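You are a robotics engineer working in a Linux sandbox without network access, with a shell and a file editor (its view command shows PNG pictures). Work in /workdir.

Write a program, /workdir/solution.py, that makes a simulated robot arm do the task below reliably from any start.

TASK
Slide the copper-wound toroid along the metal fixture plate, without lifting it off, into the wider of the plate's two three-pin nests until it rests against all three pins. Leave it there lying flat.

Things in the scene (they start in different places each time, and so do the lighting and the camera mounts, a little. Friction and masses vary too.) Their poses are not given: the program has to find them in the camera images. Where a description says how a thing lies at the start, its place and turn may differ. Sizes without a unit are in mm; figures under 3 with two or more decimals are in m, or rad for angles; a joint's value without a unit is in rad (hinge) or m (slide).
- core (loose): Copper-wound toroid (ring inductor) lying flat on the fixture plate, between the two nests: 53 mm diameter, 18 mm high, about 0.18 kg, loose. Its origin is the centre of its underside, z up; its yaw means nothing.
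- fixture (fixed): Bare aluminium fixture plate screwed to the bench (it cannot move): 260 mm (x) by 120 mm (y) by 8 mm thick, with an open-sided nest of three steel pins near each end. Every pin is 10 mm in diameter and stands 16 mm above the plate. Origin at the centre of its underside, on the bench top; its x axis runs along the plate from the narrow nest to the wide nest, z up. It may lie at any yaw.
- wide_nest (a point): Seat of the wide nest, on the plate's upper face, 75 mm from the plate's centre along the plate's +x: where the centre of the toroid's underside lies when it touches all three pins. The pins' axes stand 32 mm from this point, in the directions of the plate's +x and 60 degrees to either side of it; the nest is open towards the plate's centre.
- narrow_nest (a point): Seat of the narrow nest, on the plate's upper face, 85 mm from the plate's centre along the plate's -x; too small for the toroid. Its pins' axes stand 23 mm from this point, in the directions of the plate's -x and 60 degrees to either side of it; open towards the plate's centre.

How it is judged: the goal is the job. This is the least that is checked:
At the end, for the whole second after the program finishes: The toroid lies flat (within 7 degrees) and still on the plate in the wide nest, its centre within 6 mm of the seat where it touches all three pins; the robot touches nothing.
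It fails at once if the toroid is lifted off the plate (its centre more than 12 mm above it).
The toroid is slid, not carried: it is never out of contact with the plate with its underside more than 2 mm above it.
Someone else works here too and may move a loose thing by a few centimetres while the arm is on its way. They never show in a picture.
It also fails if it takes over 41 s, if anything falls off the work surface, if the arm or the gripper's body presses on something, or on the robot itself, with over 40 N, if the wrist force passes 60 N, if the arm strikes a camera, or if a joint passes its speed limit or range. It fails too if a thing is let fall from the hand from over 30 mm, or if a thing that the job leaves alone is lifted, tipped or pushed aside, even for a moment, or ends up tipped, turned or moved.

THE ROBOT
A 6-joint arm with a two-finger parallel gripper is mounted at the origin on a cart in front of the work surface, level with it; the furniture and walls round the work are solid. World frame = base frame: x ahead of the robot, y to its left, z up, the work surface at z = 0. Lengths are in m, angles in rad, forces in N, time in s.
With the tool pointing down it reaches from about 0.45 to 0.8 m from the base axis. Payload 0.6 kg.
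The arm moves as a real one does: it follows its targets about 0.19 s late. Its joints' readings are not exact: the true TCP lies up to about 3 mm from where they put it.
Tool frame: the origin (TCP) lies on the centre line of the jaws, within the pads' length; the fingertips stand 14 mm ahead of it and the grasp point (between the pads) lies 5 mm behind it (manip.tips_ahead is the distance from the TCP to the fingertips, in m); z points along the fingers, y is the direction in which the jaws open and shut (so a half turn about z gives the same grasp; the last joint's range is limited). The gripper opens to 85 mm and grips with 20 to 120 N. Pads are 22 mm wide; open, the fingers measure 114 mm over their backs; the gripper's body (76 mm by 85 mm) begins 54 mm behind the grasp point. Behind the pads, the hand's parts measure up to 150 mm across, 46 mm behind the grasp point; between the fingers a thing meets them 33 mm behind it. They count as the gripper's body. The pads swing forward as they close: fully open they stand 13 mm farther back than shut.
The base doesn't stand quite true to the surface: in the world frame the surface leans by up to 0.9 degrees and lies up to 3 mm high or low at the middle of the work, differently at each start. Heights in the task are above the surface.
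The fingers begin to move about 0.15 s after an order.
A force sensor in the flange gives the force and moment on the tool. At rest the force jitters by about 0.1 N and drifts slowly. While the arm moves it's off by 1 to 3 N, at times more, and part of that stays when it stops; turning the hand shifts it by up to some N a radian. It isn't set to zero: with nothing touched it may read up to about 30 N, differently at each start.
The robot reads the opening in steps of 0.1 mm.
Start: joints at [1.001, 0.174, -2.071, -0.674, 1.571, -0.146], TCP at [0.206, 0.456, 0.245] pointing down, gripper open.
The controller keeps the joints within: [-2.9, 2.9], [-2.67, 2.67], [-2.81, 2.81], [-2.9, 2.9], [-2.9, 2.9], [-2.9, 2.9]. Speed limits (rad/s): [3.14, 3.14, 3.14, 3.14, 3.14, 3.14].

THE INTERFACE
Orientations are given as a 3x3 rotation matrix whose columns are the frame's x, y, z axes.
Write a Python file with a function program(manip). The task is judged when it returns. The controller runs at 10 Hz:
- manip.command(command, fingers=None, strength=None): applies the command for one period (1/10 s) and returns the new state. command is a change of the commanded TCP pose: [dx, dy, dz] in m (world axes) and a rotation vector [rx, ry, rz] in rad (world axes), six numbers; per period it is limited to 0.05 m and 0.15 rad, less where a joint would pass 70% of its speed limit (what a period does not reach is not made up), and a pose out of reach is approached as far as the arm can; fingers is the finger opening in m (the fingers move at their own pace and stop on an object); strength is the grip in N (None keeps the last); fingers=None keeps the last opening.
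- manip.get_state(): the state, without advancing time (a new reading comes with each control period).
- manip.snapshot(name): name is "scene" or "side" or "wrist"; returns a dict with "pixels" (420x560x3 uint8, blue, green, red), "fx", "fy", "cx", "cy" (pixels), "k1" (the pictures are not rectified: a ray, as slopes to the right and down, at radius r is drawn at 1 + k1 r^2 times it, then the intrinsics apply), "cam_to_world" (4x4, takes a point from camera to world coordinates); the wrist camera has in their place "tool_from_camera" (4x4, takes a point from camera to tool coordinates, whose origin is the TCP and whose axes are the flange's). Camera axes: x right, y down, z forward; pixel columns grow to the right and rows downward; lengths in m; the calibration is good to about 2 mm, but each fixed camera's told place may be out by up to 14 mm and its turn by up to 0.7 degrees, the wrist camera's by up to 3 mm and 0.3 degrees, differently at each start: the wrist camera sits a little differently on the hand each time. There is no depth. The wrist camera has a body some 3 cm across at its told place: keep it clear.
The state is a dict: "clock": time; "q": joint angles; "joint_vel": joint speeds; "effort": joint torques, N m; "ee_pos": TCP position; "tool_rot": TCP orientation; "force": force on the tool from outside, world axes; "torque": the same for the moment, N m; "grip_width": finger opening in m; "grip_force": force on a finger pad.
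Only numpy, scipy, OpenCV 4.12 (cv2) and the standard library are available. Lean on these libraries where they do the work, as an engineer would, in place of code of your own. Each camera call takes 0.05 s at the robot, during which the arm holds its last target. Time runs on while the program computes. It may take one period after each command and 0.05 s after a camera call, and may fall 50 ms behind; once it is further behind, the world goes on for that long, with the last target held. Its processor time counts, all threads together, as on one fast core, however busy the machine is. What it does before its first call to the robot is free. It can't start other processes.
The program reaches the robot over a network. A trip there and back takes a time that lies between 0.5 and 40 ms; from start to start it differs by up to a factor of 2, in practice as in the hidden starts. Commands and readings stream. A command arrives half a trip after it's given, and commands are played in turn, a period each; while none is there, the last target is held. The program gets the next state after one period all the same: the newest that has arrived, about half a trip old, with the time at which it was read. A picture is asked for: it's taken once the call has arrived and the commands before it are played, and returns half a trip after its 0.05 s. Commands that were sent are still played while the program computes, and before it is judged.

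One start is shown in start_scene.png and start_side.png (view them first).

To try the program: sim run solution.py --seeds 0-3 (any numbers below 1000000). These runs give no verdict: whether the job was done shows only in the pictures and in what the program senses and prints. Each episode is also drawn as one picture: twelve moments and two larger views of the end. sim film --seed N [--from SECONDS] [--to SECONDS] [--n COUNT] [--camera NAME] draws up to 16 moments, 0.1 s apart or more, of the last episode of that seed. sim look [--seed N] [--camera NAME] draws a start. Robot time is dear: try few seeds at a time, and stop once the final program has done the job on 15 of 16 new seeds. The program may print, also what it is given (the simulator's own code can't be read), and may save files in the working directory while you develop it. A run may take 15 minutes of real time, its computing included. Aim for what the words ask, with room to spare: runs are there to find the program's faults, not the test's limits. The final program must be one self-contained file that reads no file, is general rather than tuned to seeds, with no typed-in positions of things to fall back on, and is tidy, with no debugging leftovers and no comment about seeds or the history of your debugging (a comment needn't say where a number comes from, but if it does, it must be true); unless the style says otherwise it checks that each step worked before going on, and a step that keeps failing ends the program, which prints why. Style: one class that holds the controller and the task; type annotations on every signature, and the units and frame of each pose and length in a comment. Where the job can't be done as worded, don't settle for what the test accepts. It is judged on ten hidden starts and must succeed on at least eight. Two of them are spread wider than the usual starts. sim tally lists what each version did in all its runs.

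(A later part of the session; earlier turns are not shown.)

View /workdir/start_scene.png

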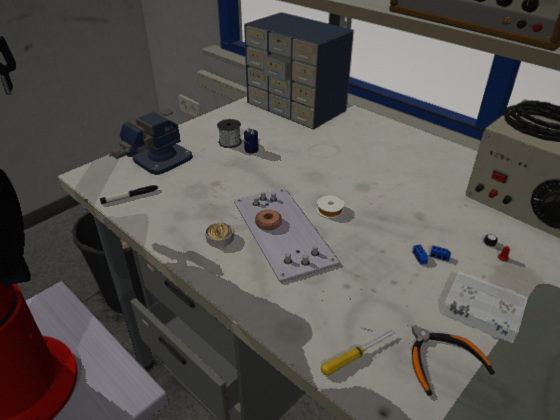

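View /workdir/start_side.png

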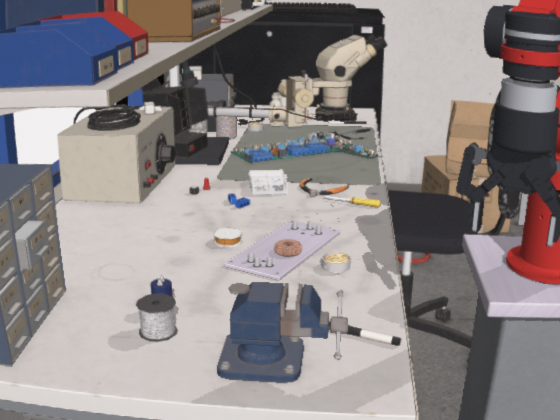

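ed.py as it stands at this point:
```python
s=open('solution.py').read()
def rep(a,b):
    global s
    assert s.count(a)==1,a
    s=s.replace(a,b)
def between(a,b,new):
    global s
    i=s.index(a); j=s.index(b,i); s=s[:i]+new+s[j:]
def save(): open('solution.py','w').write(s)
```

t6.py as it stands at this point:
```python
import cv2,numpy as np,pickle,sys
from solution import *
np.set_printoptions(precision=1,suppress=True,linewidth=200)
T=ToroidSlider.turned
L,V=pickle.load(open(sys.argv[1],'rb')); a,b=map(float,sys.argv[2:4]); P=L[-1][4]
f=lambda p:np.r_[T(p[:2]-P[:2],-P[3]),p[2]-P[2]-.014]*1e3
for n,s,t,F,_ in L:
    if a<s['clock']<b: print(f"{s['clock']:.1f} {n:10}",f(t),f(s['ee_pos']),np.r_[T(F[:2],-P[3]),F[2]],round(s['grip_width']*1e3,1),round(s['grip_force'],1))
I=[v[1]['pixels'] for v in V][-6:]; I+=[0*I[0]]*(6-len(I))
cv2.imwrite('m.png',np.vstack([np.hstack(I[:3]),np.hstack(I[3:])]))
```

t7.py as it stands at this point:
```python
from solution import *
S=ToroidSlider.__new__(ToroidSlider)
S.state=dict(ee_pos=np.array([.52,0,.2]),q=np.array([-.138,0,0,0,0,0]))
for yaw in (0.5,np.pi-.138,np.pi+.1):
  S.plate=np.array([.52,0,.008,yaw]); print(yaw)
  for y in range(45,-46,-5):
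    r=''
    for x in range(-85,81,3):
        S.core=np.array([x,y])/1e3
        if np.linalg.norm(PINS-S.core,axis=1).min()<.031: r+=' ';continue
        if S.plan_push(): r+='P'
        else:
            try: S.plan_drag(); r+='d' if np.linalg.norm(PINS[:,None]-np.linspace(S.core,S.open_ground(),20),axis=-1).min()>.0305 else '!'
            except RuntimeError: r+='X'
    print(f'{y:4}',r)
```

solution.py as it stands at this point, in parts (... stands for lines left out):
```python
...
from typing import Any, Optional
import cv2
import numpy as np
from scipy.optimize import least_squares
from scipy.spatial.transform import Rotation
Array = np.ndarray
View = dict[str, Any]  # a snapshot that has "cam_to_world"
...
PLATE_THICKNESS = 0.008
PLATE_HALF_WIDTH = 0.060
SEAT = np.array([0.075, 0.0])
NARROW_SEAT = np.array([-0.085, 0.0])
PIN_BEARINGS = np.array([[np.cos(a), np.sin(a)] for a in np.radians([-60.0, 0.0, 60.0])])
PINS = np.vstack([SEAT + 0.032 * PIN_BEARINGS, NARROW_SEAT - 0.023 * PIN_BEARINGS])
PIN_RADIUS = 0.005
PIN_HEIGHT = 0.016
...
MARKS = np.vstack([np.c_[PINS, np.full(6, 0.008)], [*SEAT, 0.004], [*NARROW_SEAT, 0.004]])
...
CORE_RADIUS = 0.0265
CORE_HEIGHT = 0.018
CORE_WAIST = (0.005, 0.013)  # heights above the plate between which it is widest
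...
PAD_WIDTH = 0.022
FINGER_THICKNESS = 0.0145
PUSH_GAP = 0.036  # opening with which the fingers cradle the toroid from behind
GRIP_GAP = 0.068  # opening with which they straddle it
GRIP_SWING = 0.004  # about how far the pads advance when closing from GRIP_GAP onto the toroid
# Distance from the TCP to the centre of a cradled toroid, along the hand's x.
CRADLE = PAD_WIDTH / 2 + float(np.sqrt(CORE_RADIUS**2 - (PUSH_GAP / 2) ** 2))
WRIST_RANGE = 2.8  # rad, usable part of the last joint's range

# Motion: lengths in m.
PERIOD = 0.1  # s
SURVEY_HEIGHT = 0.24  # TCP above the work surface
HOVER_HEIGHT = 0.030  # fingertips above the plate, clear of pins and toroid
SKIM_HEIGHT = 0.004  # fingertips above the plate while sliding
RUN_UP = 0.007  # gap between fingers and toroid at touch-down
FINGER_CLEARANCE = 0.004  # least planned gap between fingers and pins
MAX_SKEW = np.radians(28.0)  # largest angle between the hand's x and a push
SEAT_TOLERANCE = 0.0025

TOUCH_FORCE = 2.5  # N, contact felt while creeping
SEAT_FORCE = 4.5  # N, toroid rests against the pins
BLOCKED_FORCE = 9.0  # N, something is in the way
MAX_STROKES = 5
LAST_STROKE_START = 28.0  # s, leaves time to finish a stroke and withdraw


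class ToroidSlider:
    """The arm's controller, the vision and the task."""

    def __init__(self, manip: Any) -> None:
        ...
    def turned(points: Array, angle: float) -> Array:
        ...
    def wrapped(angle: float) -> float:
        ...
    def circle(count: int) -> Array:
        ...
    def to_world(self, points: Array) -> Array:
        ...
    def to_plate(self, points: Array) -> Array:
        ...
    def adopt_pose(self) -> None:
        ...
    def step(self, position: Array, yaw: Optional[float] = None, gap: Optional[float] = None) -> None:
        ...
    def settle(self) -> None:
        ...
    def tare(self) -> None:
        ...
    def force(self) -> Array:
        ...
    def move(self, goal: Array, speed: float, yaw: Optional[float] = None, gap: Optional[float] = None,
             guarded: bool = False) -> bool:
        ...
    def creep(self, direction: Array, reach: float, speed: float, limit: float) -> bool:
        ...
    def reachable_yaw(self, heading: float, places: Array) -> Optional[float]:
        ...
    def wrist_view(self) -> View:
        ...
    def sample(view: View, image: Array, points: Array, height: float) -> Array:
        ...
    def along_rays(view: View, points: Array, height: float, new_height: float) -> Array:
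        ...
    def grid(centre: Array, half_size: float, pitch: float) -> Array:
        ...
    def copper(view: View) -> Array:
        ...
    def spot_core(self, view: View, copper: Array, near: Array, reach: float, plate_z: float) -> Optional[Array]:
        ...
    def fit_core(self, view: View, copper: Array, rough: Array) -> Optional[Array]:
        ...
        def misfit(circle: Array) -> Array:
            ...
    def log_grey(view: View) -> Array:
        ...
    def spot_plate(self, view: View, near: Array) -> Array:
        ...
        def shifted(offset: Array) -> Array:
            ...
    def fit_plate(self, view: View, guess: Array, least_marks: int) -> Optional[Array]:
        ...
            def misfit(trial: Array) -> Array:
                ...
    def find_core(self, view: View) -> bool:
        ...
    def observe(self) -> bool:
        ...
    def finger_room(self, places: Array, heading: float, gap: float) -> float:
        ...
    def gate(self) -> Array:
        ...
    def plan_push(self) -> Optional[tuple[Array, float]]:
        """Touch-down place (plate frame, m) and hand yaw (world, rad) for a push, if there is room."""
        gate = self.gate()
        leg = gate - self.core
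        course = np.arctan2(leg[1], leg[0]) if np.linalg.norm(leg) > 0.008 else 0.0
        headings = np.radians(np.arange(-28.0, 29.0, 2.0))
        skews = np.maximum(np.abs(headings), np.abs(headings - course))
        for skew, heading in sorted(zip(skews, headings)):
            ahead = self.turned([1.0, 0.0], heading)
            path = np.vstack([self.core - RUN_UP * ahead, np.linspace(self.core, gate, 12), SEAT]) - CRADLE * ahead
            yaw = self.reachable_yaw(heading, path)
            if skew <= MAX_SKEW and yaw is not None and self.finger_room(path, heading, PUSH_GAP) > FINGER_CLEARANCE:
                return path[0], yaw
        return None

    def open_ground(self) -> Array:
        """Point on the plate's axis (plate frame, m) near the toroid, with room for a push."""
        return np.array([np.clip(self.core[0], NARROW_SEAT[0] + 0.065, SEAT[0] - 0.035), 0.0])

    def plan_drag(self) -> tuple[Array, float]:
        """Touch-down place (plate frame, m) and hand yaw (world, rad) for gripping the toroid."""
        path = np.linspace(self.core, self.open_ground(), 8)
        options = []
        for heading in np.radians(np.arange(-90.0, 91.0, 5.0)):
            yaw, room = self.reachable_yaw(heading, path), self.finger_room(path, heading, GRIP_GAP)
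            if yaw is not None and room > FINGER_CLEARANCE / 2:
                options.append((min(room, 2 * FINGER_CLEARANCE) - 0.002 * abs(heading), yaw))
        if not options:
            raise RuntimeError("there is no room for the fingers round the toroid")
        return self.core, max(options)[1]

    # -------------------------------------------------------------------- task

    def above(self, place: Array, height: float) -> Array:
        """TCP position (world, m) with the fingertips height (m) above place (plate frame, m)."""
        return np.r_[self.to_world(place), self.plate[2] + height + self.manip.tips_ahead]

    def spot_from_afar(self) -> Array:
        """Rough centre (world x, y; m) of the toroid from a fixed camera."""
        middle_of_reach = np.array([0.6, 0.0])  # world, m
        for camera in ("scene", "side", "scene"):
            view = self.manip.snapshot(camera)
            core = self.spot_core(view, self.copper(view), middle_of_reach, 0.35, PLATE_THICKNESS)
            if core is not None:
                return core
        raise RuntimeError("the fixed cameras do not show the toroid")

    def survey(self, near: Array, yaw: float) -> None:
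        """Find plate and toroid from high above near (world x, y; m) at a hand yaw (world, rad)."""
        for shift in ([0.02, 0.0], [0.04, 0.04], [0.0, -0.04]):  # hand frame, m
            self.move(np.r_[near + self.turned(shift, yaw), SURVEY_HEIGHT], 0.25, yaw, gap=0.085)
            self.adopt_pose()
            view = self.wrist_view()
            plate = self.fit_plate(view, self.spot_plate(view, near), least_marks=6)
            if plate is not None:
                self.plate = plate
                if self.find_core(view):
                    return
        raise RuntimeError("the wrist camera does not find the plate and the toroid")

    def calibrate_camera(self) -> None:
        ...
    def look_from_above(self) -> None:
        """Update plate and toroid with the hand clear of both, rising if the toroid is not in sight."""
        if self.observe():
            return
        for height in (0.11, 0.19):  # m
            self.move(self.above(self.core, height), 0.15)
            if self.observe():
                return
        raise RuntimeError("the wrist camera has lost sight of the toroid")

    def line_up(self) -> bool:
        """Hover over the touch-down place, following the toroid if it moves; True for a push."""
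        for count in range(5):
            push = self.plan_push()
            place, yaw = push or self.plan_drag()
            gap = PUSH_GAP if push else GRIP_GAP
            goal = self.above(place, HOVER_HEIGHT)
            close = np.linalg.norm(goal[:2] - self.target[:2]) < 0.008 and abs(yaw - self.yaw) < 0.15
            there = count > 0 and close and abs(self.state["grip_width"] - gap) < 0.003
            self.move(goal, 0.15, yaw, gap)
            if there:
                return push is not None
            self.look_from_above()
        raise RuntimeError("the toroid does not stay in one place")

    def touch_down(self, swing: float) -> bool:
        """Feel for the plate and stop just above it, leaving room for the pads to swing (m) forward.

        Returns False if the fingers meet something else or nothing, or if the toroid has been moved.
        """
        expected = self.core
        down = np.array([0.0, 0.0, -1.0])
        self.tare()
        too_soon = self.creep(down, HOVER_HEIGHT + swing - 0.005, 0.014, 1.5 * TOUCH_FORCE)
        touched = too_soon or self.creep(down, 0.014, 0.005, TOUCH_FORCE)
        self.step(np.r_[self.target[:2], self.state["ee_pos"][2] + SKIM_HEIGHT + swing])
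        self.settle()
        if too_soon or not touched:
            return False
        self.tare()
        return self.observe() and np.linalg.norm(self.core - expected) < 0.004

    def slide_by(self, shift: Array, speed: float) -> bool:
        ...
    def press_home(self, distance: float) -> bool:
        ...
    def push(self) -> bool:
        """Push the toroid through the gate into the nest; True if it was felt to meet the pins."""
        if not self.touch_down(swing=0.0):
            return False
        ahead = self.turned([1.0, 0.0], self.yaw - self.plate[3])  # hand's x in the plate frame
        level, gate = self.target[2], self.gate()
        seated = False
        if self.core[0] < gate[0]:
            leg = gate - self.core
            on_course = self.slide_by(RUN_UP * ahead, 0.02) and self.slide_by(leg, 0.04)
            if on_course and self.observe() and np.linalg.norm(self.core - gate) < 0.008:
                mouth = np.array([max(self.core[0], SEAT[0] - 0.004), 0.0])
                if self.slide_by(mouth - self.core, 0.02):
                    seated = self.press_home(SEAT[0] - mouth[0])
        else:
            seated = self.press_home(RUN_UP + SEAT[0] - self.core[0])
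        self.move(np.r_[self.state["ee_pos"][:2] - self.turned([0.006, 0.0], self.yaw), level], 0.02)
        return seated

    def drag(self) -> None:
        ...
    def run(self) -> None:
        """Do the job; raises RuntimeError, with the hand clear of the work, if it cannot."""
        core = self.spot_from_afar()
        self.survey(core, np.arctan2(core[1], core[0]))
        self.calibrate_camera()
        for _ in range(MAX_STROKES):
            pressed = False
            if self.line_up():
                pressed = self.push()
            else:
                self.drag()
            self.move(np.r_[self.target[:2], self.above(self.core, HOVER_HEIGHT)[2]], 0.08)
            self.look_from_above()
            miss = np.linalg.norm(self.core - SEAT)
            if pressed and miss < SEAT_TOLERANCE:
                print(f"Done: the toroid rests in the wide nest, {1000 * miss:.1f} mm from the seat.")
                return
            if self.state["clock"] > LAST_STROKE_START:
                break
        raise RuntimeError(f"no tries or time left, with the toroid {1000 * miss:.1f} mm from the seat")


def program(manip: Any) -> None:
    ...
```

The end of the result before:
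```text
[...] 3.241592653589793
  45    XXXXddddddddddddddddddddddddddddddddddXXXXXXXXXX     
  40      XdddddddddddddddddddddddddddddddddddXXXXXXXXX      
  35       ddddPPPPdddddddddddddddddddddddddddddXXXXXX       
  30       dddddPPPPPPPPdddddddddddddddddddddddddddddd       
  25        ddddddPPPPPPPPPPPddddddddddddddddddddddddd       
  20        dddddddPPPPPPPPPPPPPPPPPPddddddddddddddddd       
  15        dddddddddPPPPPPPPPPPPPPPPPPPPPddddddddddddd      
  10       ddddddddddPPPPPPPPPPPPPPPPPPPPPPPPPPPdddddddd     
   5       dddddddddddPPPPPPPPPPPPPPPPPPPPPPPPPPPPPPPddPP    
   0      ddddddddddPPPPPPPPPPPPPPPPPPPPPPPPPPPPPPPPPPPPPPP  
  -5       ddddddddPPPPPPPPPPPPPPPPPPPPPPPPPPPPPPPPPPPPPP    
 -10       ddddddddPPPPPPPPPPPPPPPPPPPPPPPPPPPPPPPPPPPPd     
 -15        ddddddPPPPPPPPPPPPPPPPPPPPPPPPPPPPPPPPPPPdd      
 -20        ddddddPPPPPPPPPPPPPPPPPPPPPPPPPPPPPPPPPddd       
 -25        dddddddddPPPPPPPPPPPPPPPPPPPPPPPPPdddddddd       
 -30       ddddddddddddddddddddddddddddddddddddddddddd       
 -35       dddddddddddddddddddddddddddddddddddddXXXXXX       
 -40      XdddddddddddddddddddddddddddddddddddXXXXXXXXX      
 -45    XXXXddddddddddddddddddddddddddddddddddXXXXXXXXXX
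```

```bash
cd /workdir; cat >> hooks.py <<'E'
_wrap('spot_from_afar')
E
sed -i "s/print(f\"{self.state\['clock'\]:.1f} {name} {r} {x}\")/print(f\"{self.state['clock']:.1f} {name} {r*1e3 if name=='spot_from_afar' else r} {x}\")/" hooks.py
python3 - <<'E'
from ed import *
rep("self.creep(down, 0.014, 0.005","self.creep(down, 0.016, 0.005")
rep("SEAT_TOLERANCE = 0.0025","SEAT_TOLERANCE = 0.003  # of the toroid's measured centre from the seat")
save()
E
cat > park.py <<'E'
def setup(S):
    core=S.spot_from_afar(); S.survey(core,np.arctan2(core[1],core[0])); S.calibrate_camera()
    S.plan_push=lambda:None; S.open_ground=lambda:np.array(PARK)
    S.line_up(); S.drag(); S.move(np.r_[S.target[:2],S.above(S.core,HOVER_HEIGHT)[2]],0.08); S.look_from_above()
    del S.plan_push,S.open_ground
    S.spot_from_afar=lambda:core; S.survey=lambda *a:None; S.calibrate_camera=lambda:None
    globals()['LAST_STROKE_START']=40
E
(cat solution.py hooks.py park.py; echo "PARK=[-0.06,0.008]") > dbg.py; sim run dbg.py --seeds 16
```

```text
seed 16: stopped at 41.00 s: out of time (41.0 s, 0.19 s of it while the program computed)
  peaks (forces smoothed over 0.04 s; joint_speed as a share of its limit): {'wrist_N': 8.4, 'joint_speed': 0.37}
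  printed:
    0.0 spot_from_afar [508. -44.] 
    3.1 find_core True plate [ 528.8  -73.4   12.9 -694.8] core [-36.9   1.1] inhand [-28.7 -10.2]
    4.9 find_core True plate [ 529.8  -72.3   13.  -695.2] core [-37.4   0.2] inhand [-56.5  -9. ]
    4.9 calibrate_camera None [ 1.7 -0.4]
    7.2 find_core True plate [ 531.2  -74.2   12.6 -699.4] core [-36.9   1.1] inhand [1.1 1.2]
    7.8 line_up False heading 0 q6 0.46
    10.2 creep False F [-0.4  0.6] -0.1 tip 3.2
    12.6 creep True F [-3.8 -0.8] 5.9 tip -10.2
         (no plate)
    13.4 find_core True plate [ 531.2  -74.2   12.6 -699.4] core [-36.8   1.1] inhand [ 0.1 -0.1]
    13.4 touch_down True 
    15.8 slide_by True F [2.5 0.5] 2.6 tip -1.9
    16.5 drag None 
    17.6 find_core True plate [ 531.2  -74.3   12.8 -699.9] core [-59.3   8.4] inhand [1.1 0.4]
    18.3 find_core True plate [ 531.2  -74.3   12.7 -699.7] core [-59.3   8.4] inhand [ 0.  -0.1]
    19.0 line_up False heading 0 q6 0.49
    21.3 creep False F [ 0.8 -0.1] 0.4 tip 3.2
    23.7 creep True F [-0.8 -0.4] 3.2 tip -10.3
    24.6 find_core True plate [ 531.3  -74.4   12.7 -700.6] core [-59.4   8.4] inhand [0. 0.]
    24.6 touch_down True 
    27.5 slide_by True F [-0.4  1. ] 1.1 tip -1.8
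    28.2 drag None 
    29.3 find_core True plate [ 531.3  -73.7   12.4 -695.5] core [-20.   0.] inhand [-0.1  0.5]
    30.3 find_core True plate [ 531.7  -74.4   13.5 -697.2] core [-20.2   0.3] inhand [37.7  0. ]
    31.1 line_up True heading 0 q6 0.47
    33.1 creep False F [-0.3  0.2] 0.2 tip 7.4
    35.3 creep True F [-2.4 -1. ] 2.9 tip -5.0
    36.2 find_core True plate [ 531.3  -74.3   12.5 -699.7] core [-19.9   0.4] inhand [37.2  0. ]
    36.2 touch_down True 
    37.0 slide_by True F [-0.6  0.1] -0.1 tip 0.3
    39.3 slide_by True F [-0.6 -0.1] 0.3 tip -0.2
    39.4 find_core True plate [ 531.6  -73.6   12.3 -696.9] core [52.3 -0.6] inhand [29.5  0.3]
    40.7 slide_by True F [-0.4  0.5] 0.2 tip 0.1
seed 16 drawn, picture: /workdir/pics/film_11_16.png
1 run
```

```bash
cd /workdir; sim film --seed 16 --from 24 --to 29.5 --n 8 --camera wrist; sim film --seed 28 --from 18 --to 24 --n 8 --camera wrist; python3 t6.py d/r5_528.pkl 19.6 22
```

```text
picture: /workdir/pics/part_0_16.png
picture: /workdir/pics/part_1_28.png
19.6 creep      [45.7 -3.4  3.1] [44.7 -3.4  3.1] [0.5 0.7 0.1] 36.0 0.2
19.7 creep      [46.3 -3.4  3.1] [45.3 -3.4  3.1] [0.6 0.1 0.3] 36.0 0.2
19.8 creep      [46.9 -3.4  3.1] [45.9 -3.4  3.1] [0.6 0.2 0.5] 36.0 0.2
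19.9 creep      [47.5 -3.4  3.1] [46.4 -3.4  3.1] [ 0.4 -0.1  0. ] 36.0 0.2
20.0 creep      [48.1 -3.4  3.1] [46.9 -3.5  3.1] [-0.6 -0.3 -0.7] 36.0 0.4
20.1 creep      [48.7 -3.4  3.1] [47.1 -3.4  3.4] [-1.7 -0.2 -0.4] 36.0 0.9
20.2 creep      [49.3 -3.4  3.1] [47.3 -3.4  3.6] [-3.  -0.2 -0.3] 36.0 1.4
20.3 press_home [49.4 -3.4  2.9] [47.5 -3.4  3.9] [-4.4  0.1 -0.6] 36.0 2.1
20.4 press_home [49.4 -3.4  2.8] [47.7 -3.3  4.1] [-5.1  0.2 -0.9] 36.0 2.5
20.5 press_home [49.4 -3.4  2.6] [47.7 -3.3  4.2] [-5.6 -0.1 -0.7] 36.0 2.5
20.6 press_home [49.3 -3.4  2.4] [47.7 -3.3  4.2] [-4.8  0.1 -0.9] 36.0 2.4
20.7 press_home [49.3 -3.4  2.1] [47.6 -3.3  4.3] [-4.6 -0.1 -0.7] 36.0 2.3
20.8 press_home [49.3 -3.4  1.9] [47.6 -3.3  4.1] [-5.  -0.3 -0.6] 36.0 2.3
20.9 press_home [49.3 -3.4  1.7] [47.7 -3.3  3.9] [-5.2  0.1 -0.4] 36.0 2.4
21.0            [48.1 -3.5  1.9] [47.7 -3.3  3.7] [-5.5  0.2 -0.3] 36.0 2.5
21.1            [45.5 -3.7  2.4] [47.6 -3.2  3.5] [-3.9 -0.1  0. ] 36.0 2.1
21.2            [42.9 -3.8  2.8] [47.2 -3.2  2.8] [-0.5 -0.6  1.7] 36.0 1.0
21.3            [41.7 -3.9  3.1] [46.4 -3.5  1.8] [ 1.  -0.  -0.5] 36.0 0.0
21.4            [41.7 -3.9  3.1] [44.3 -3.7  2. ] [1.  0.4 0.7] 36.0 0.0
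21.5            [41.7 -3.9  3.1] [43.  -3.8  2.4] [1.  0.3 1.2] 36.0 0.0
21.6            [41.7 -3.9  3.1] [42.5 -3.9  2.6] [1.3 0.1 0.9] 36.0 0.0
21.7            [41.7 -3.9  3.1] [42.2 -3.9  2.8] [ 1.3 -0.1  0.9] 36.0 0.0
21.8            [41.7 -3.9  3.1] [42.  -3.9  2.9] [ 1.7 -0.1  1.2] 36.0 0.0
21.9            [41.7 -3.9  3.1] [41.9 -3.9  2.9] [ 1.3 -0.3  0.7] 36.0 0.0
```

View /workdir/pics/part_0_16.png

View /workdir/pics/part_1_28.png

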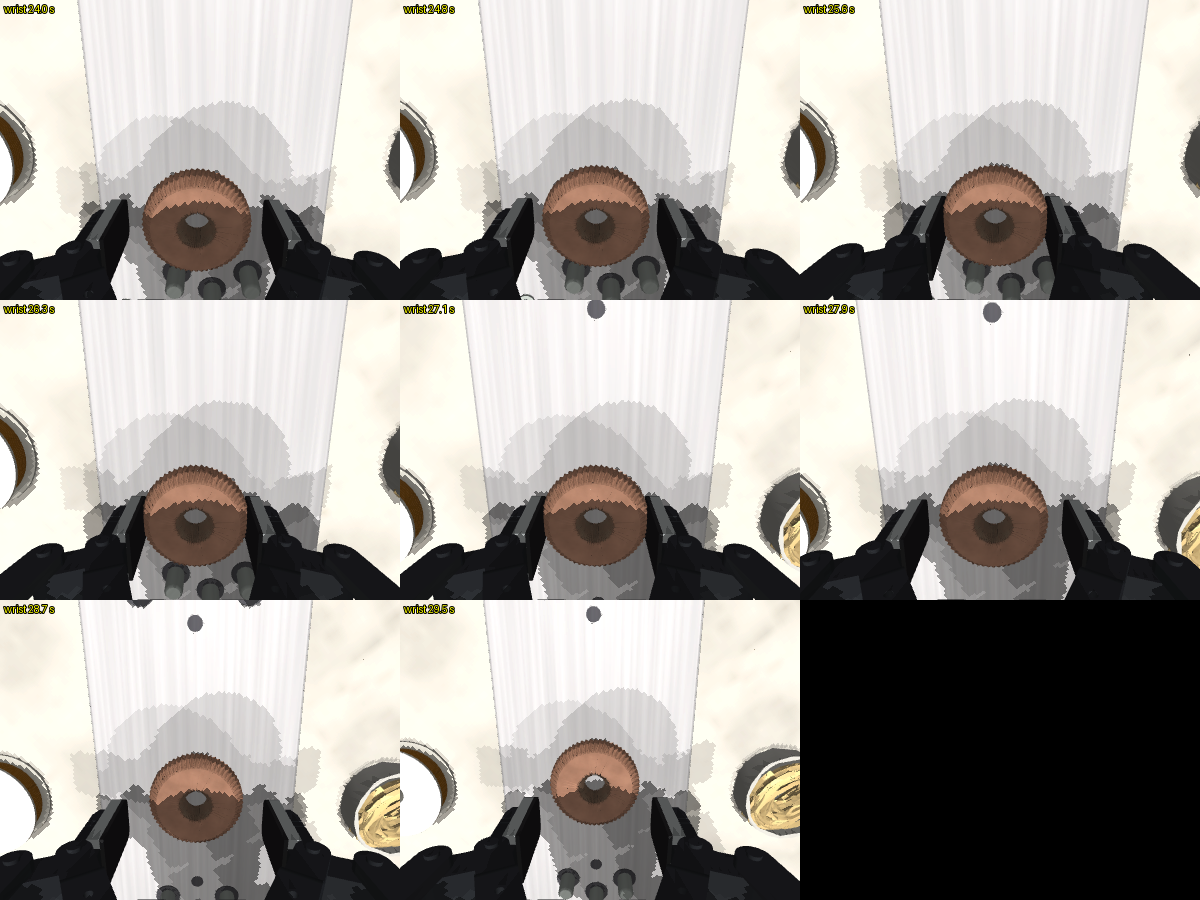

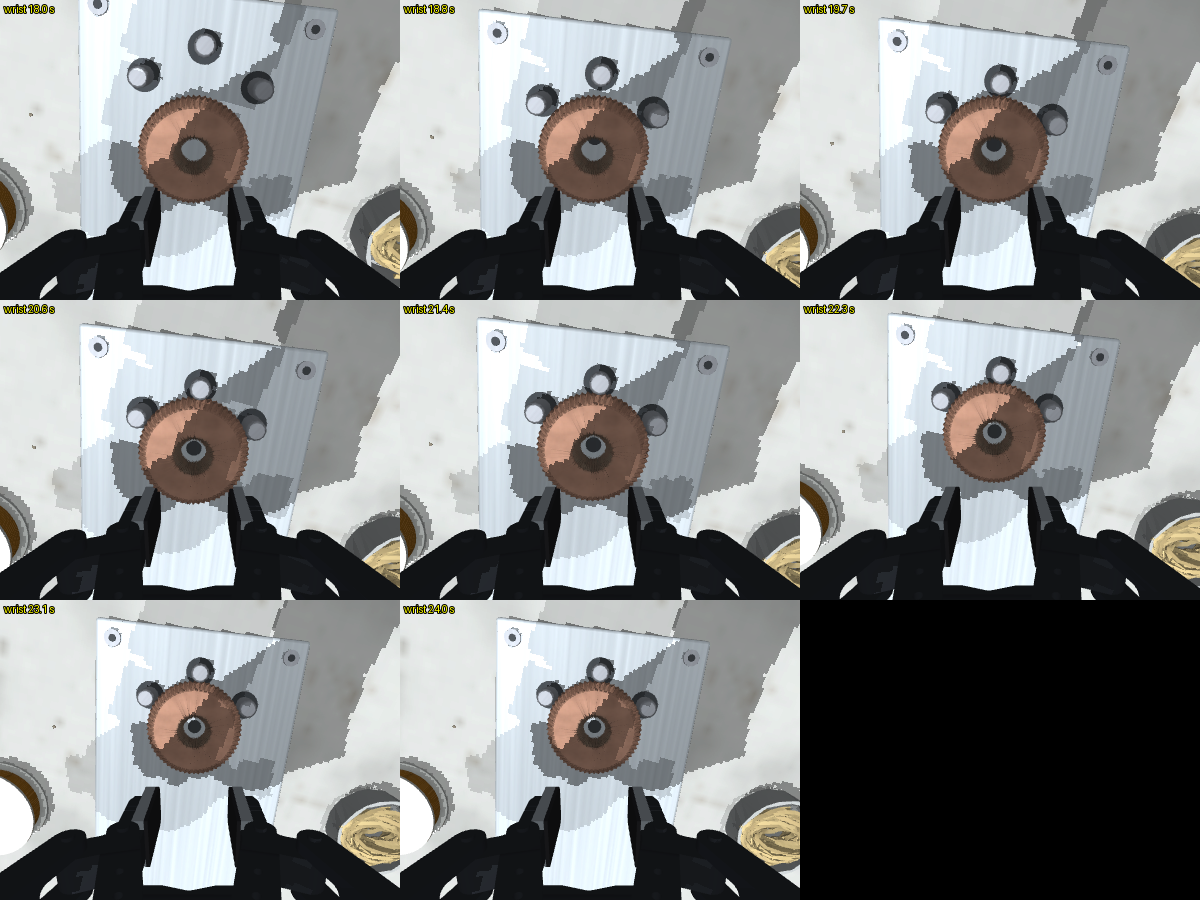

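```bash
cd /workdir; python3 -c "
import cv2,numpy as np,pickle
o=pickle.load(open('d/p0.pkl','rb'))
cv2.imwrite('m.png',np.vstack([cv2.resize(o['scene']['pixels'][:140,260:],None,fx=4,fy=4),cv2.resize(o['side']['pixels'][:140,:300],None,fx=4,fy=4)]))"
```

View /workdir/m.png

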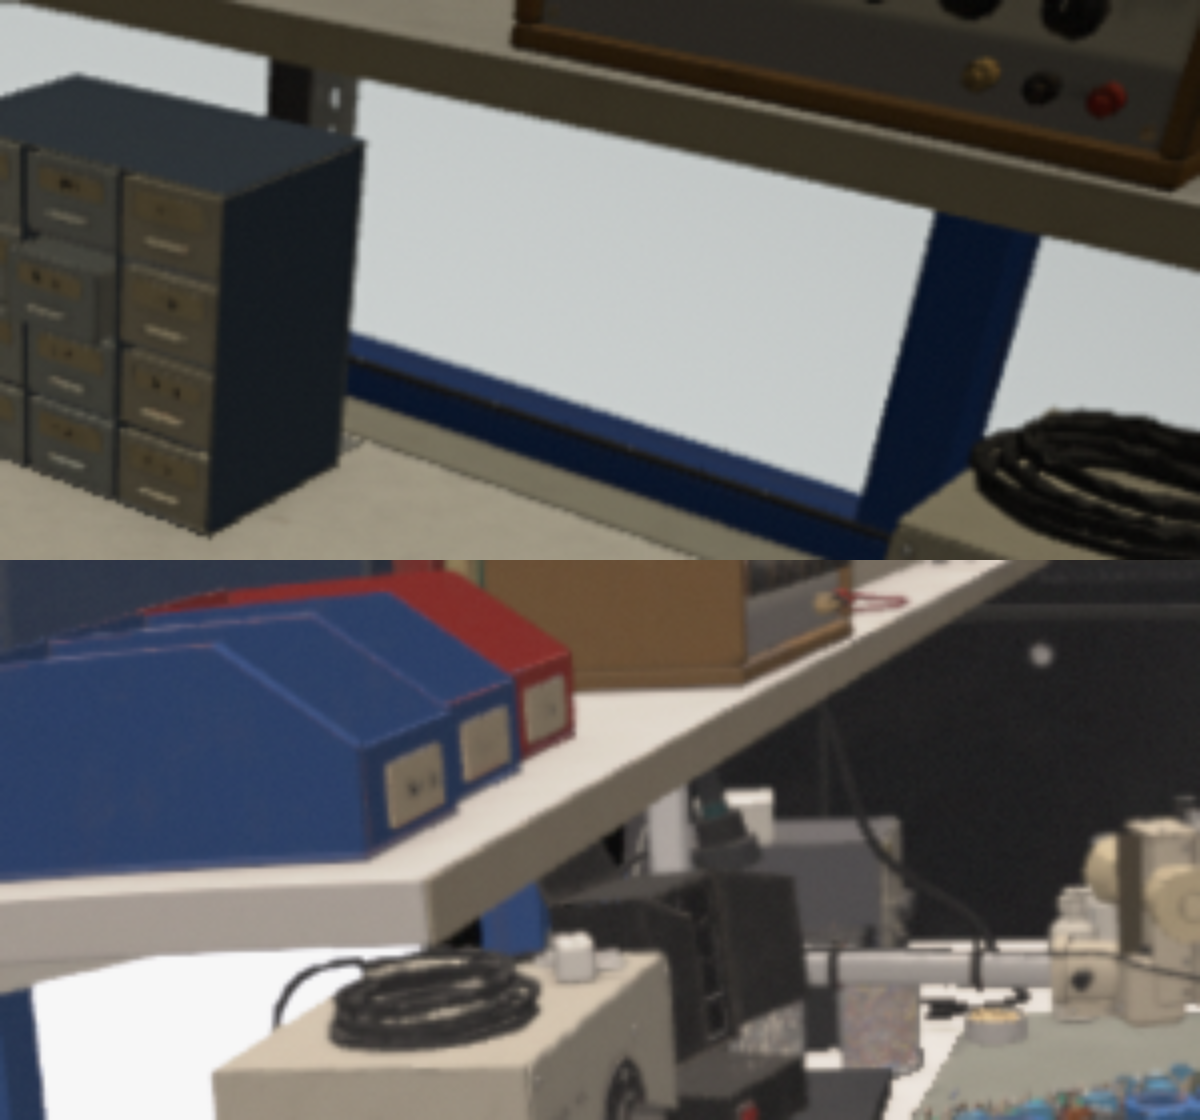

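```bash
cd /workdir; python3 -c "
import cv2,numpy as np,pickle
o=pickle.load(open('d/p0.pkl','rb'))
def plane(v,p):
    K=np.array([[v['fx'],0,v['cx']],[0,v['fy'],v['cy']],[0,0,1]])
    u=cv2.undistortPoints(np.array(p,float)[:,None],K,np.array([v['k1'],0,0,0]))[:,0]
    T=v['cam_to_world'];d=np.c_[u,[1,1]]@T[:3,:3].T;n=np.cross(*d);return n,n@T[:3,3]
a=plane(o['scene'],[(260+360/4,78/4),(260+1200/4,270/4)]);b=plane(o['side'],[(432/4,(945-560)/4),(1000/4,(597-560)/4)])
for y in(-.2,0,.2): print(np.linalg.solve([a[0],b[0],[0,1,0]],[a[1],b[1],y]))
"; python3 -c "
import pickle,glob
for f in glob.glob('/workdir/d/r*.pkl'):
    L,V=pickle.load(open(f,'rb')); print(f,[v[1]['cam_to_world'][:3,3].round(3).tolist() for v in V[:2]])"
```

```text
[ 0.68307131 -0.2         0.38099847]
[0.68409883 0.         0.38118285]
[0.68512634 0.2        0.38136723]
/workdir/d/r2_517.pkl [[0.618, 0.063, 0.371], [0.498, 0.099, 0.37]]
/workdir/d/r5_528.pkl [[0.643, 0.033, 0.376], [0.439, -0.031, 0.37]]
/workdir/d/r4_531.pkl [[0.602, -0.049, 0.379], [0.579, -0.153, 0.37]]
/workdir/d/r3_490.pkl [[0.559, -0.116, 0.376], [0.514, -0.21, 0.37]]
/workdir/d/r1_502.pkl [[0.607, 0.09, 0.379], [0.413, 0.035, 0.37]]
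/workdir/d/r0_519.pkl [[0.626, -0.108, 0.371], [0.594, -0.042, 0.37]]
```

```bash
cd /workdir; python3 - <<'E'
from ed import *
rep("SURVEY_HEIGHT = 0.24  # TCP above the work surface\n","""SURVEY_HEIGHT = 0.20  # TCP above the work surface; keeps the wrist camera below the shelf
SURVEY_REACH = 0.59  # largest world x of the raised TCP; keeps the wrist in front of the shelf
""")
rep("""        for shift in ([0.02, 0.0], [0.04, 0.04], [0.0, -0.04]):  # hand frame, m
            self.move(np.r_[near + self.turned(shift, yaw), SURVEY_HEIGHT], 0.25, yaw, gap=0.085)
""","""        for shift in ([0.03, 0.0], [0.07, 0.02], [0.0, -0.03]):  # hand frame, m
            self.rise_over(near + self.turned(shift, yaw), yaw)
""")
rep("    def survey(",'''    def rise_over(self, point: Array, yaw: float) -> None:
        """Bring the open hand to survey height over point (world x, y; m) at yaw (world, rad)."""
        self.move(np.array([min(point[0], SURVEY_REACH), point[1], SURVEY_HEIGHT]), 0.25, yaw, gap=0.085)

    def survey(''')
between("        for height in (0.11, 0.19)","    def touch_down(",'''        self.survey(self.plate[:2], self.yaw)

    def line_up(self) -> bool:
        """Hover over the touch-down place, following the toroid if it moves; True for a push."""
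        for _ in range(4):
            planned_for = self.core
            push = self.plan_push()
            place, yaw = push or self.plan_drag()
            self.move(self.above(place, HOVER_HEIGHT), 0.15, yaw, PUSH_GAP if push else GRIP_GAP)
            self.look_from_above()
            drift = self.core - planned_for
            if np.linalg.norm(drift) < 0.002:
                self.move(self.above(place + drift, HOVER_HEIGHT), 0.15)
                return push is not None
        raise RuntimeError("the toroid does not stay in one place")

''')
rep("""        if self.observe():
            return
        self.survey(""","""        if not self.observe():
            self.survey(""")
rep("""            self.rise_over(near + self.turned(shift, yaw), yaw)
""","""            x, y = near + self.turned(shift, yaw)
            self.move(np.array([min(x, SURVEY_REACH), y, SURVEY_HEIGHT]), 0.25, yaw, gap=0.085)
""")
between("    def rise_over(","    def survey(","")
rep("""            self.move(self.above(place + drift, HOVER_HEIGHT), 0.15)
""","""            self.move(self.above(place + drift, HOVER_HEIGHT), 0.15, gap=gap)
""")
rep("""            self.move(self.above(place, HOVER_HEIGHT), 0.15, yaw, PUSH_GAP if push else GRIP_GAP)
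""","""            gap = PUSH_GAP if push else GRIP_GAP
            self.move(self.above(place, HOVER_HEIGHT), 0.15, yaw, gap)
""")
between("        headings = np.radians(np.arange(-28.0","    def open_ground(",'''        best_cost, best = np.inf, None
        for heading in np.radians(np.arange(-26.0, 27.0, 2.0)):
            skew = max(abs(heading), abs(heading - course))
            ahead = self.turned([1.0, 0.0], heading)
            path = np.vstack([self.core - RUN_UP * ahead, np.linspace(self.core, gate, 12), SEAT]) - CRADLE * ahead
            yaw = self.reachable_yaw(heading, path)
            if skew > MAX_SKEW or yaw is None or self.finger_room(path, heading, PUSH_GAP) < FINGER_CLEARANCE:
                continue
            cost = skew + 0.05 * abs(yaw - self.yaw)
            if cost < best_cost:
                best_cost, best = cost, (path[0], yaw)
        return best

''')
rep("""                options.append((min(room, 2 * FINGER_CLEARANCE) - 0.002 * abs(heading), yaw))""",
"""                merit = min(room, 2 * FINGER_CLEARANCE) - 0.002 * abs(heading) - 0.0005 * abs(yaw - self.yaw)
                options.append((merit, yaw))""")
rep("LAST_STROKE_START = 28.0","LAST_STROKE_START = 27.0")
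rep("self.slide_by(leg, 0.04)","self.slide_by(leg, 0.045)")
rep("""            self.move(np.r_[self.target[:2], self.above(self.core, HOVER_HEIGHT)[2]], 0.08)""","""            self.move(np.r_[self.target[:2], self.above(self.core, HOVER_HEIGHT)[2]], 0.06)""")
save()
E
sed -i 's/^S.state=/S.yaw=0;S.state=/' t7.py; python3 t7.py | head -21; cat solution.py hooks.py > dbg.py; sim run dbg.py --seeds 100-103 | grep -v -e creep -e slide_by -e 'no plate'
```

```text
0.5
  45    XXXXddddddddddddddddddddddddddddddddddXXXXXXXXXX     
  40      XdddddddddddddddddddddddddddddddddddXXXXXXXXX      
  35       ddddPPPPPPPPPPPPPPPddddddddddddddddddXXXXXX       
  30       dddddPPPPPPPPPPPPPPPPPPPPPPPddddddddddddddd       
  25        ddddPPPPPPPPPPPPPPPPPPPPPPPPPPPPPPdddddddd       
  20        dddddPPPPPPPPPPPPPPPPPPPPPPPPPPPPPPPPPPddd       
  15        ddddddPPPPPPPPPPPPPPPPPPPPPPPPPPPPPPPPPPPdd      
  10       ddddddddPPPPPPPPPPPPPPPPPPPPPPPPPPPPPPPPPPPdd     
   5       ddddddddPPPPPPPPPPPPPPPPPPPPPPPPPPPPPPPPPPPPPP    
   0      ddddddddddPPPPPPPPPPPPPPPPPPPPPPPPPPPPPPPPPPPPPPP  
  -5       ddddddddPPPPPPPPPPPPPPPPPPPPPPPPPPPPPPPPPPPPPP    
 -10       ddddddddPPPPPPPPPPPPPPPPPPPPPPPPPPPPPPPPPPPdd     
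 -15        ddddddPPPPPPPPPPPPPPPPPPPPPPPPPPPPPPPPPPPdd      
 -20        dddddPPPPPPPPPPPPPPPPPPPPPPPPPPPPPPPPPPddd       
 -25        ddddPPPPPPPPPPPPPPPPPPPPPPPPPPPPPPdddddddd       
 -30       dddddPPPPPPPPPPPPPPPPPPPPPPPddddddddddddddd       
 -35       ddddPPPPPPPPPPPPPPPddddddddddddddddddXXXXXX       
 -40      XdddddddddddddddddddddddddddddddddddXXXXXXXXX      
 -45    XXXXddddddddddddddddddddddddddddddddddXXXXXXXXXX     
3.003592653589793
seed 100: ran (23.32 s, 0.17 s of it while the program computed)
  peaks (forces smoothed over 0.04 s; joint_speed as a share of its limit): {'wrist_N': 6.69, 'joint_speed': 0.41}
  printed:
    0.0 spot_from_afar [564.   0.] 
    3.1 find_core True plate [ 542.8  -20.     8.8 3065.5] core [ -1.7 -17. ] inhand [-46.8  -7.4]
    7.1 find_core True plate [ 545.7  -20.1    6.  3064. ] core [ -2.7 -18.1] inhand [-40.9 -15.9]
    7.1 calibrate_camera None [ 1.5 -0.2]
    8.9 find_core True plate [ 544.3  -20.2    6.  3064. ] core [ -1.7 -17.3] inhand [38.6  0.3]
    9.7 line_up True heading 18 q6 2.79
    14.1 find_core True plate [ 544.3  -20.2    6.  3064. ] core [ -2.  -17.4] inhand [37.1  0. ]
    14.1 touch_down True 
    16.8 find_core True plate [ 544.8  -20.4    7.8 3064.9] core [55.6 -0.4] inhand [29.5  0.1]
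    20.1 press_home True F [-5.2 -0.2] -3.0 tip 1.2
    22.0 find_core True plate [ 544.9  -20.5    7.8 3064.6] core [76.4  0.2] inhand [34.8  0.4]
    Done: the toroid rests in the wide nest, 1.4 mm from the seat.
    /workdir/d/r9_544.pkl
seed 101: ran (21.78 s, 0.23 s of it while the program computed)
  peaks (forces smoothed over 0.04 s; joint_speed as a share of its limit): {'wrist_N': 10.23, 'joint_speed': 0.4}
  printed:
    0.0 spot_from_afar [588. -54.] 
    3.3 find_core True plate [602.5 -72.8   8.7 524.3] core [-3.  14.9] inhand [ 0.8 -8.9]
    5.1 find_core True plate [602.9 -73.7   8.5 523.3] core [-3.  15.1] inhand [-5.8 -9.2]
    5.1 calibrate_camera None [1.1 0.1]
    7.1 find_core True plate [604.8 -72.6   8.5 521. ] core [-3.6 15.3] inhand [37.9 -0.2]
    7.8 line_up True heading -8 q6 -0.65
    12.7 find_core True plate [604.8 -72.6   8.5 521. ] core [-3.5 15.3] inhand [37.6 -0.2]
    12.7 touch_down True 
    15.3 find_core True plate [604.1 -72.5   8.2 522.2] core [54.9  0.6] inhand [29.5  0.6]
    18.6 press_home True F [-7.   1.4] 5.4 tip -0.2
    20.5 find_core True plate [603.9 -72.8   8.3 523.5] core [75.7  0.6] inhand [34.   0.9]
    Done: the toroid rests in the wide nest, 1.0 mm from the seat.
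    /workdir/d/r7_603.pkl
seed 102: ran (21.1 s, 0.25 s of it while the program computed)
  peaks (forces smoothed over 0.04 s; joint_speed as a share of its limit): {'wrist_N': 12.39, 'joint_speed': 0.37}
  printed:
    0.0 spot_from_afar [438.   6.] 
    2.8 find_core True plate [  452.8    10.6     4.7 -1262.1] core [  5.4 -11.2] inhand [-27.   -8.4]
    5.0 find_core True plate [  452.      9.1     5.1 -1263.8] core [  5.6 -11.3] inhand [-24.9 -13.2]
    5.0 calibrate_camera None [-1.6 -0.1]
    7.1 find_core True plate [  451.8    10.7     4.3 -1265.2] core [  5.3 -11.1] inhand [37.2  0.7]
    7.8 line_up True heading 6 q6 1.07
    12.0 find_core True plate [  451.8    10.7     4.3 -1265.2] core [  5.3 -11. ] inhand [37.5  0.1]
    12.0 touch_down True 
    14.4 find_core True plate [  452.1    10.9     3.  -1263.7] core [56.4  0. ] inhand [29.4  0.8]
    17.6 press_home True F [-5.9 -0.3] 1.4 tip 4.6
    19.8 find_core True plate [  451.9    10.9     2.5 -1262.9] core [76.1  0.3] inhand [34.4  1. ]
    Done: the toroid rests in the wide nest, 1.1 mm from the seat.
    /workdir/d/r6_451.pkl
seed 103: ran (22.04 s, 0.18 s of it while the program computed)
  peaks (forces smoothed over 0.04 s; joint_speed as a share of its limit): {'wrist_N': 6.74, 'joint_speed': 0.41}
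  printed:
    0.0 spot_from_afar [468. -76.] 
    3.2 find_core True plate [ 476.9  -85.9    5.5 1927. ] core [21.9 -9.7] inhand [-23.9  10.9]
    6.4 find_core True plate [ 480.   -85.3    5.5 1926.9] core [21.9 -9.7] inhand [ -9.7 -15.1]
    6.4 calibrate_camera None [1.2 1.3]
    8.1 find_core True plate [ 478.5  -84.6    4.8 1926.9] core [21.8 -9.5] inhand [37.4  0.1]
    8.8 line_up True heading 6 q6 -2.36
    13.3 find_core True plate [ 478.5  -84.6    4.8 1926.9] core [21.9 -9.6] inhand [37.3 -0. ]
    13.3 touch_down True 
    15.6 find_core True plate [ 478.5  -84.6    4.6 1927.6] core [60.2 -0.5] inhand [29.1 -0.2]
    18.7 press_home True F [-6.   0.2] -0.7 tip 2.2
    20.7 find_core True plate [ 478.6  -84.7    4.7 1928. ] core [76.   0.2] inhand [34.1 -0.3]
    Done: the toroid rests in the wide nest, 1.1 mm from the seat.
    /workdir/d/r8_478.pkl
seed 100 drawn, picture: /workdir/pics/film_15_100.png
seed 101 drawn, picture: /workdir/pics/film_15_101.png
seed 102 drawn, picture: /workdir/pics/film_15_102.png
seed 103 drawn, picture: /workdir/pics/film_15_103.png
4 run
```

```bash
cd /workdir; python3 t6.py d/r9_544.pkl 17.5 21.3
```

View /workdir/m.png

```bash
cd /workdir; sim film --seed 101 --from 2.5 --to 21 --n 12 --camera side
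```

```text
17.6 slide_by   [43.1 -9.1  0.4] [40.6 -9.1  0.4] [-0.9  0.3  1.3] 36.0 0.4
17.7 slide_by   [43.1 -9.1  0.4] [42.1 -9.1  0.4] [-0.9  0.7  1.3] 36.0 0.4
17.8 slide_by   [43.1 -9.1  0.4] [42.7 -9.1  0.4] [-0.7  0.4  1.3] 36.0 0.4
17.9 slide_by   [43.1 -9.1  0.4] [42.9 -9.1  0.4] [-1.   0.8  1.1] 36.0 0.4
18.0 slide_by   [43.1 -9.1  0.4] [43.  -9.1  0.4] [-0.7  0.6  1.3] 36.0 0.4
18.1 press_home [43.1 -9.1  0.4] [43.1 -9.1  0.4] [-0.7  0.6  1.2] 36.0 0.4
18.2 press_home [43.1 -9.1  0.4] [43.1 -9.1  0.4] [-0.6  0.6  1.2] 36.0 0.4
18.3 creep      [43.7 -9.1  0.4] [43.1 -9.1  0.4] [-0.1 -0.  -0. ] 36.0 0.4
18.4 creep      [44.3 -9.1  0.4] [43.4 -9.1  0.4] [-0.1  0.3 -0. ] 36.0 0.4
18.5 creep      [44.9 -9.1  0.4] [43.9 -9.1  0.4] [0.4 0.3 0. ] 36.0 0.4
18.6 creep      [45.5 -9.1  0.4] [44.4 -9.1  0.4] [ 0.3  0.3 -0. ] 36.0 0.5
18.7 creep      [46.1 -9.1  0.4] [45.  -9.1  0.4] [0.7 0.1 0. ] 36.0 0.5
18.8 creep      [46.7 -9.1  0.4] [45.6 -9.1  0.4] [ 0.4 -0.   0.2] 36.0 0.5
18.9 creep      [47.3 -9.1  0.4] [46.2 -9.1  0.4] [ 0.2 -0.1  0.1] 36.0 0.5
19.0 creep      [47.9 -9.1  0.4] [46.8 -9.1  0.4] [ 0.3 -0.1 -0.1] 36.0 0.5
19.1 creep      [48.5 -9.1  0.4] [47.4 -9.1  0.4] [-0.3 -0.1  0.1] 36.0 0.5
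19.2 creep      [49.1 -9.1  0.4] [48.  -9.1  0.4] [-0.3 -0.6 -0.3] 36.0 0.6
19.3 creep      [49.7 -9.1  0.4] [48.3 -9.1  0.5] [-1.8 -0.2 -1.3] 36.0 1.0
19.4 creep      [50.3 -9.1  0.4] [48.6 -9.1  0.7] [-3.7 -0.4 -2.7] 36.0 1.9
19.5 press_home [50.3 -9.1  0.3] [48.8 -9.   0.9] [-5.3 -0.4 -3.2] 36.0 2.7
19.6 press_home [50.3 -9.1  0.2] [48.8 -9.   1.1] [-5.8 -0.2 -2.8] 36.0 3.0
19.7 press_home [50.2 -9.1  0.1] [48.8 -9.   1.2] [-5.8 -0.4 -2.9] 36.0 3.0
19.8 press_home [50.1 -9.2 -0.1] [48.8 -9.   1.2] [-5.5 -0.1 -2.6] 36.0 2.9
19.9 press_home [50.1 -9.2 -0.2] [48.8 -9.   1.2] [-5.7 -0.6 -2.6] 36.0 2.9
20.0 press_home [50.  -9.2 -0.4] [48.8 -9.   1.3] [-5.3 -0.2 -2.6] 36.0 2.8
20.1 press_home [50.  -9.2 -0.6] [48.8 -9.   1.2] [-5.2 -0.2 -3. ] 36.0 2.8
20.2            [48.9 -9.5 -0.4] [48.8 -9.   1. ] [-5.2 -0.6 -2.7] 36.0 2.9
20.3            [ 46.5 -10.   -0.1] [48.7 -9.   0.9] [-3.9 -0.6 -2.3] 36.0 2.3
20.4            [ 44.1 -10.6   0.2] [48.2 -9.   0.4] [-0.1 -0.4  0.2] 36.0 0.7
20.5            [ 43.1 -10.8   0.4] [47.2 -9.8 -0.4] [ 1.5 -0.6 -1.1] 36.0 0.0
20.6            [ 43.1 -10.8   0.4] [ 45.1 -10.3  -0. ] [ 1.4 -0.8 -0.5] 36.0 0.0
20.7            [ 43.1 -10.8   0.4] [ 44.1 -10.7   0.1] [ 1.2 -0.4 -0.5] 36.0 0.0
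20.8            [ 43.1 -10.8   0.4] [ 43.7 -10.8   0.2] [ 1.4 -0.2 -0.8] 36.0 0.0
20.9            [ 43.1 -10.8   0.4] [ 43.4 -10.8   0.2] [ 1.2 -0.2 -1.1] 36.0 0.0
21.0            [ 43.1 -10.8   0.4] [ 43.3 -10.8   0.2] [ 1.4 -0.3 -1. ] 36.0 0.0
21.1            [ 43.1 -10.8   3.5] [ 43.3 -10.9   0.2] [ 1.3 -0.4 -1. ] 36.0 0.0
21.2            [ 43.1 -10.8  10.8] [ 43.7 -10.9   0.8] [ 1.1 -0.4 -1.9] 36.0 0.0
21.3            [ 43.1 -10.8  19.6] [ 43.1 -10.8   5.7] [ 1.6  0.2 -1.5] 36.0 0.0
```

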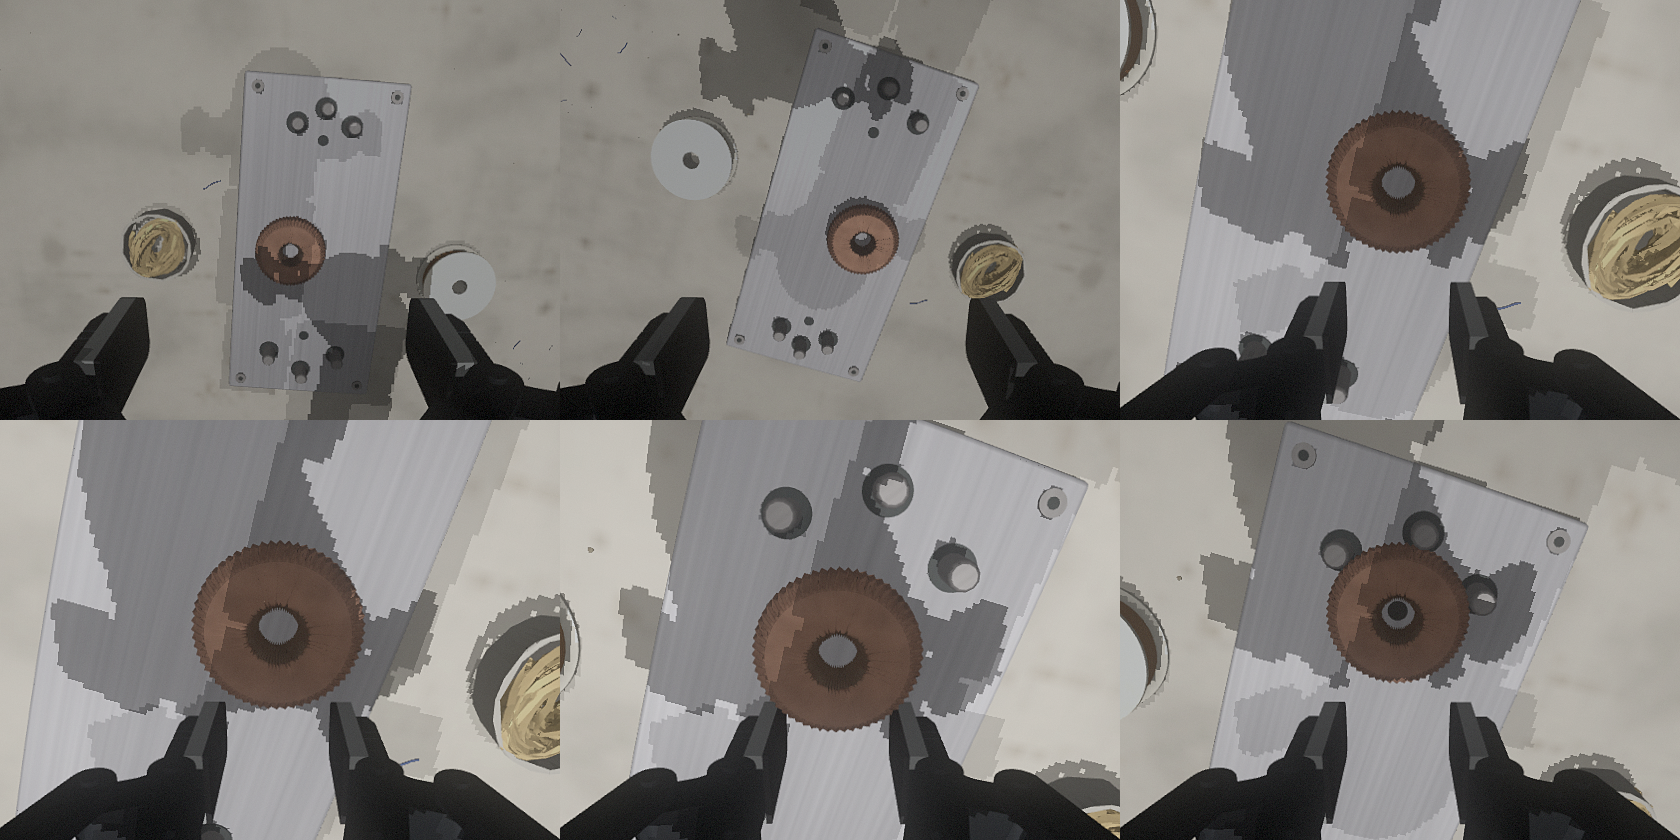

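```text
picture: /workdir/pics/part_2_101.png
```

View /workdir/pics/part_2_101.png

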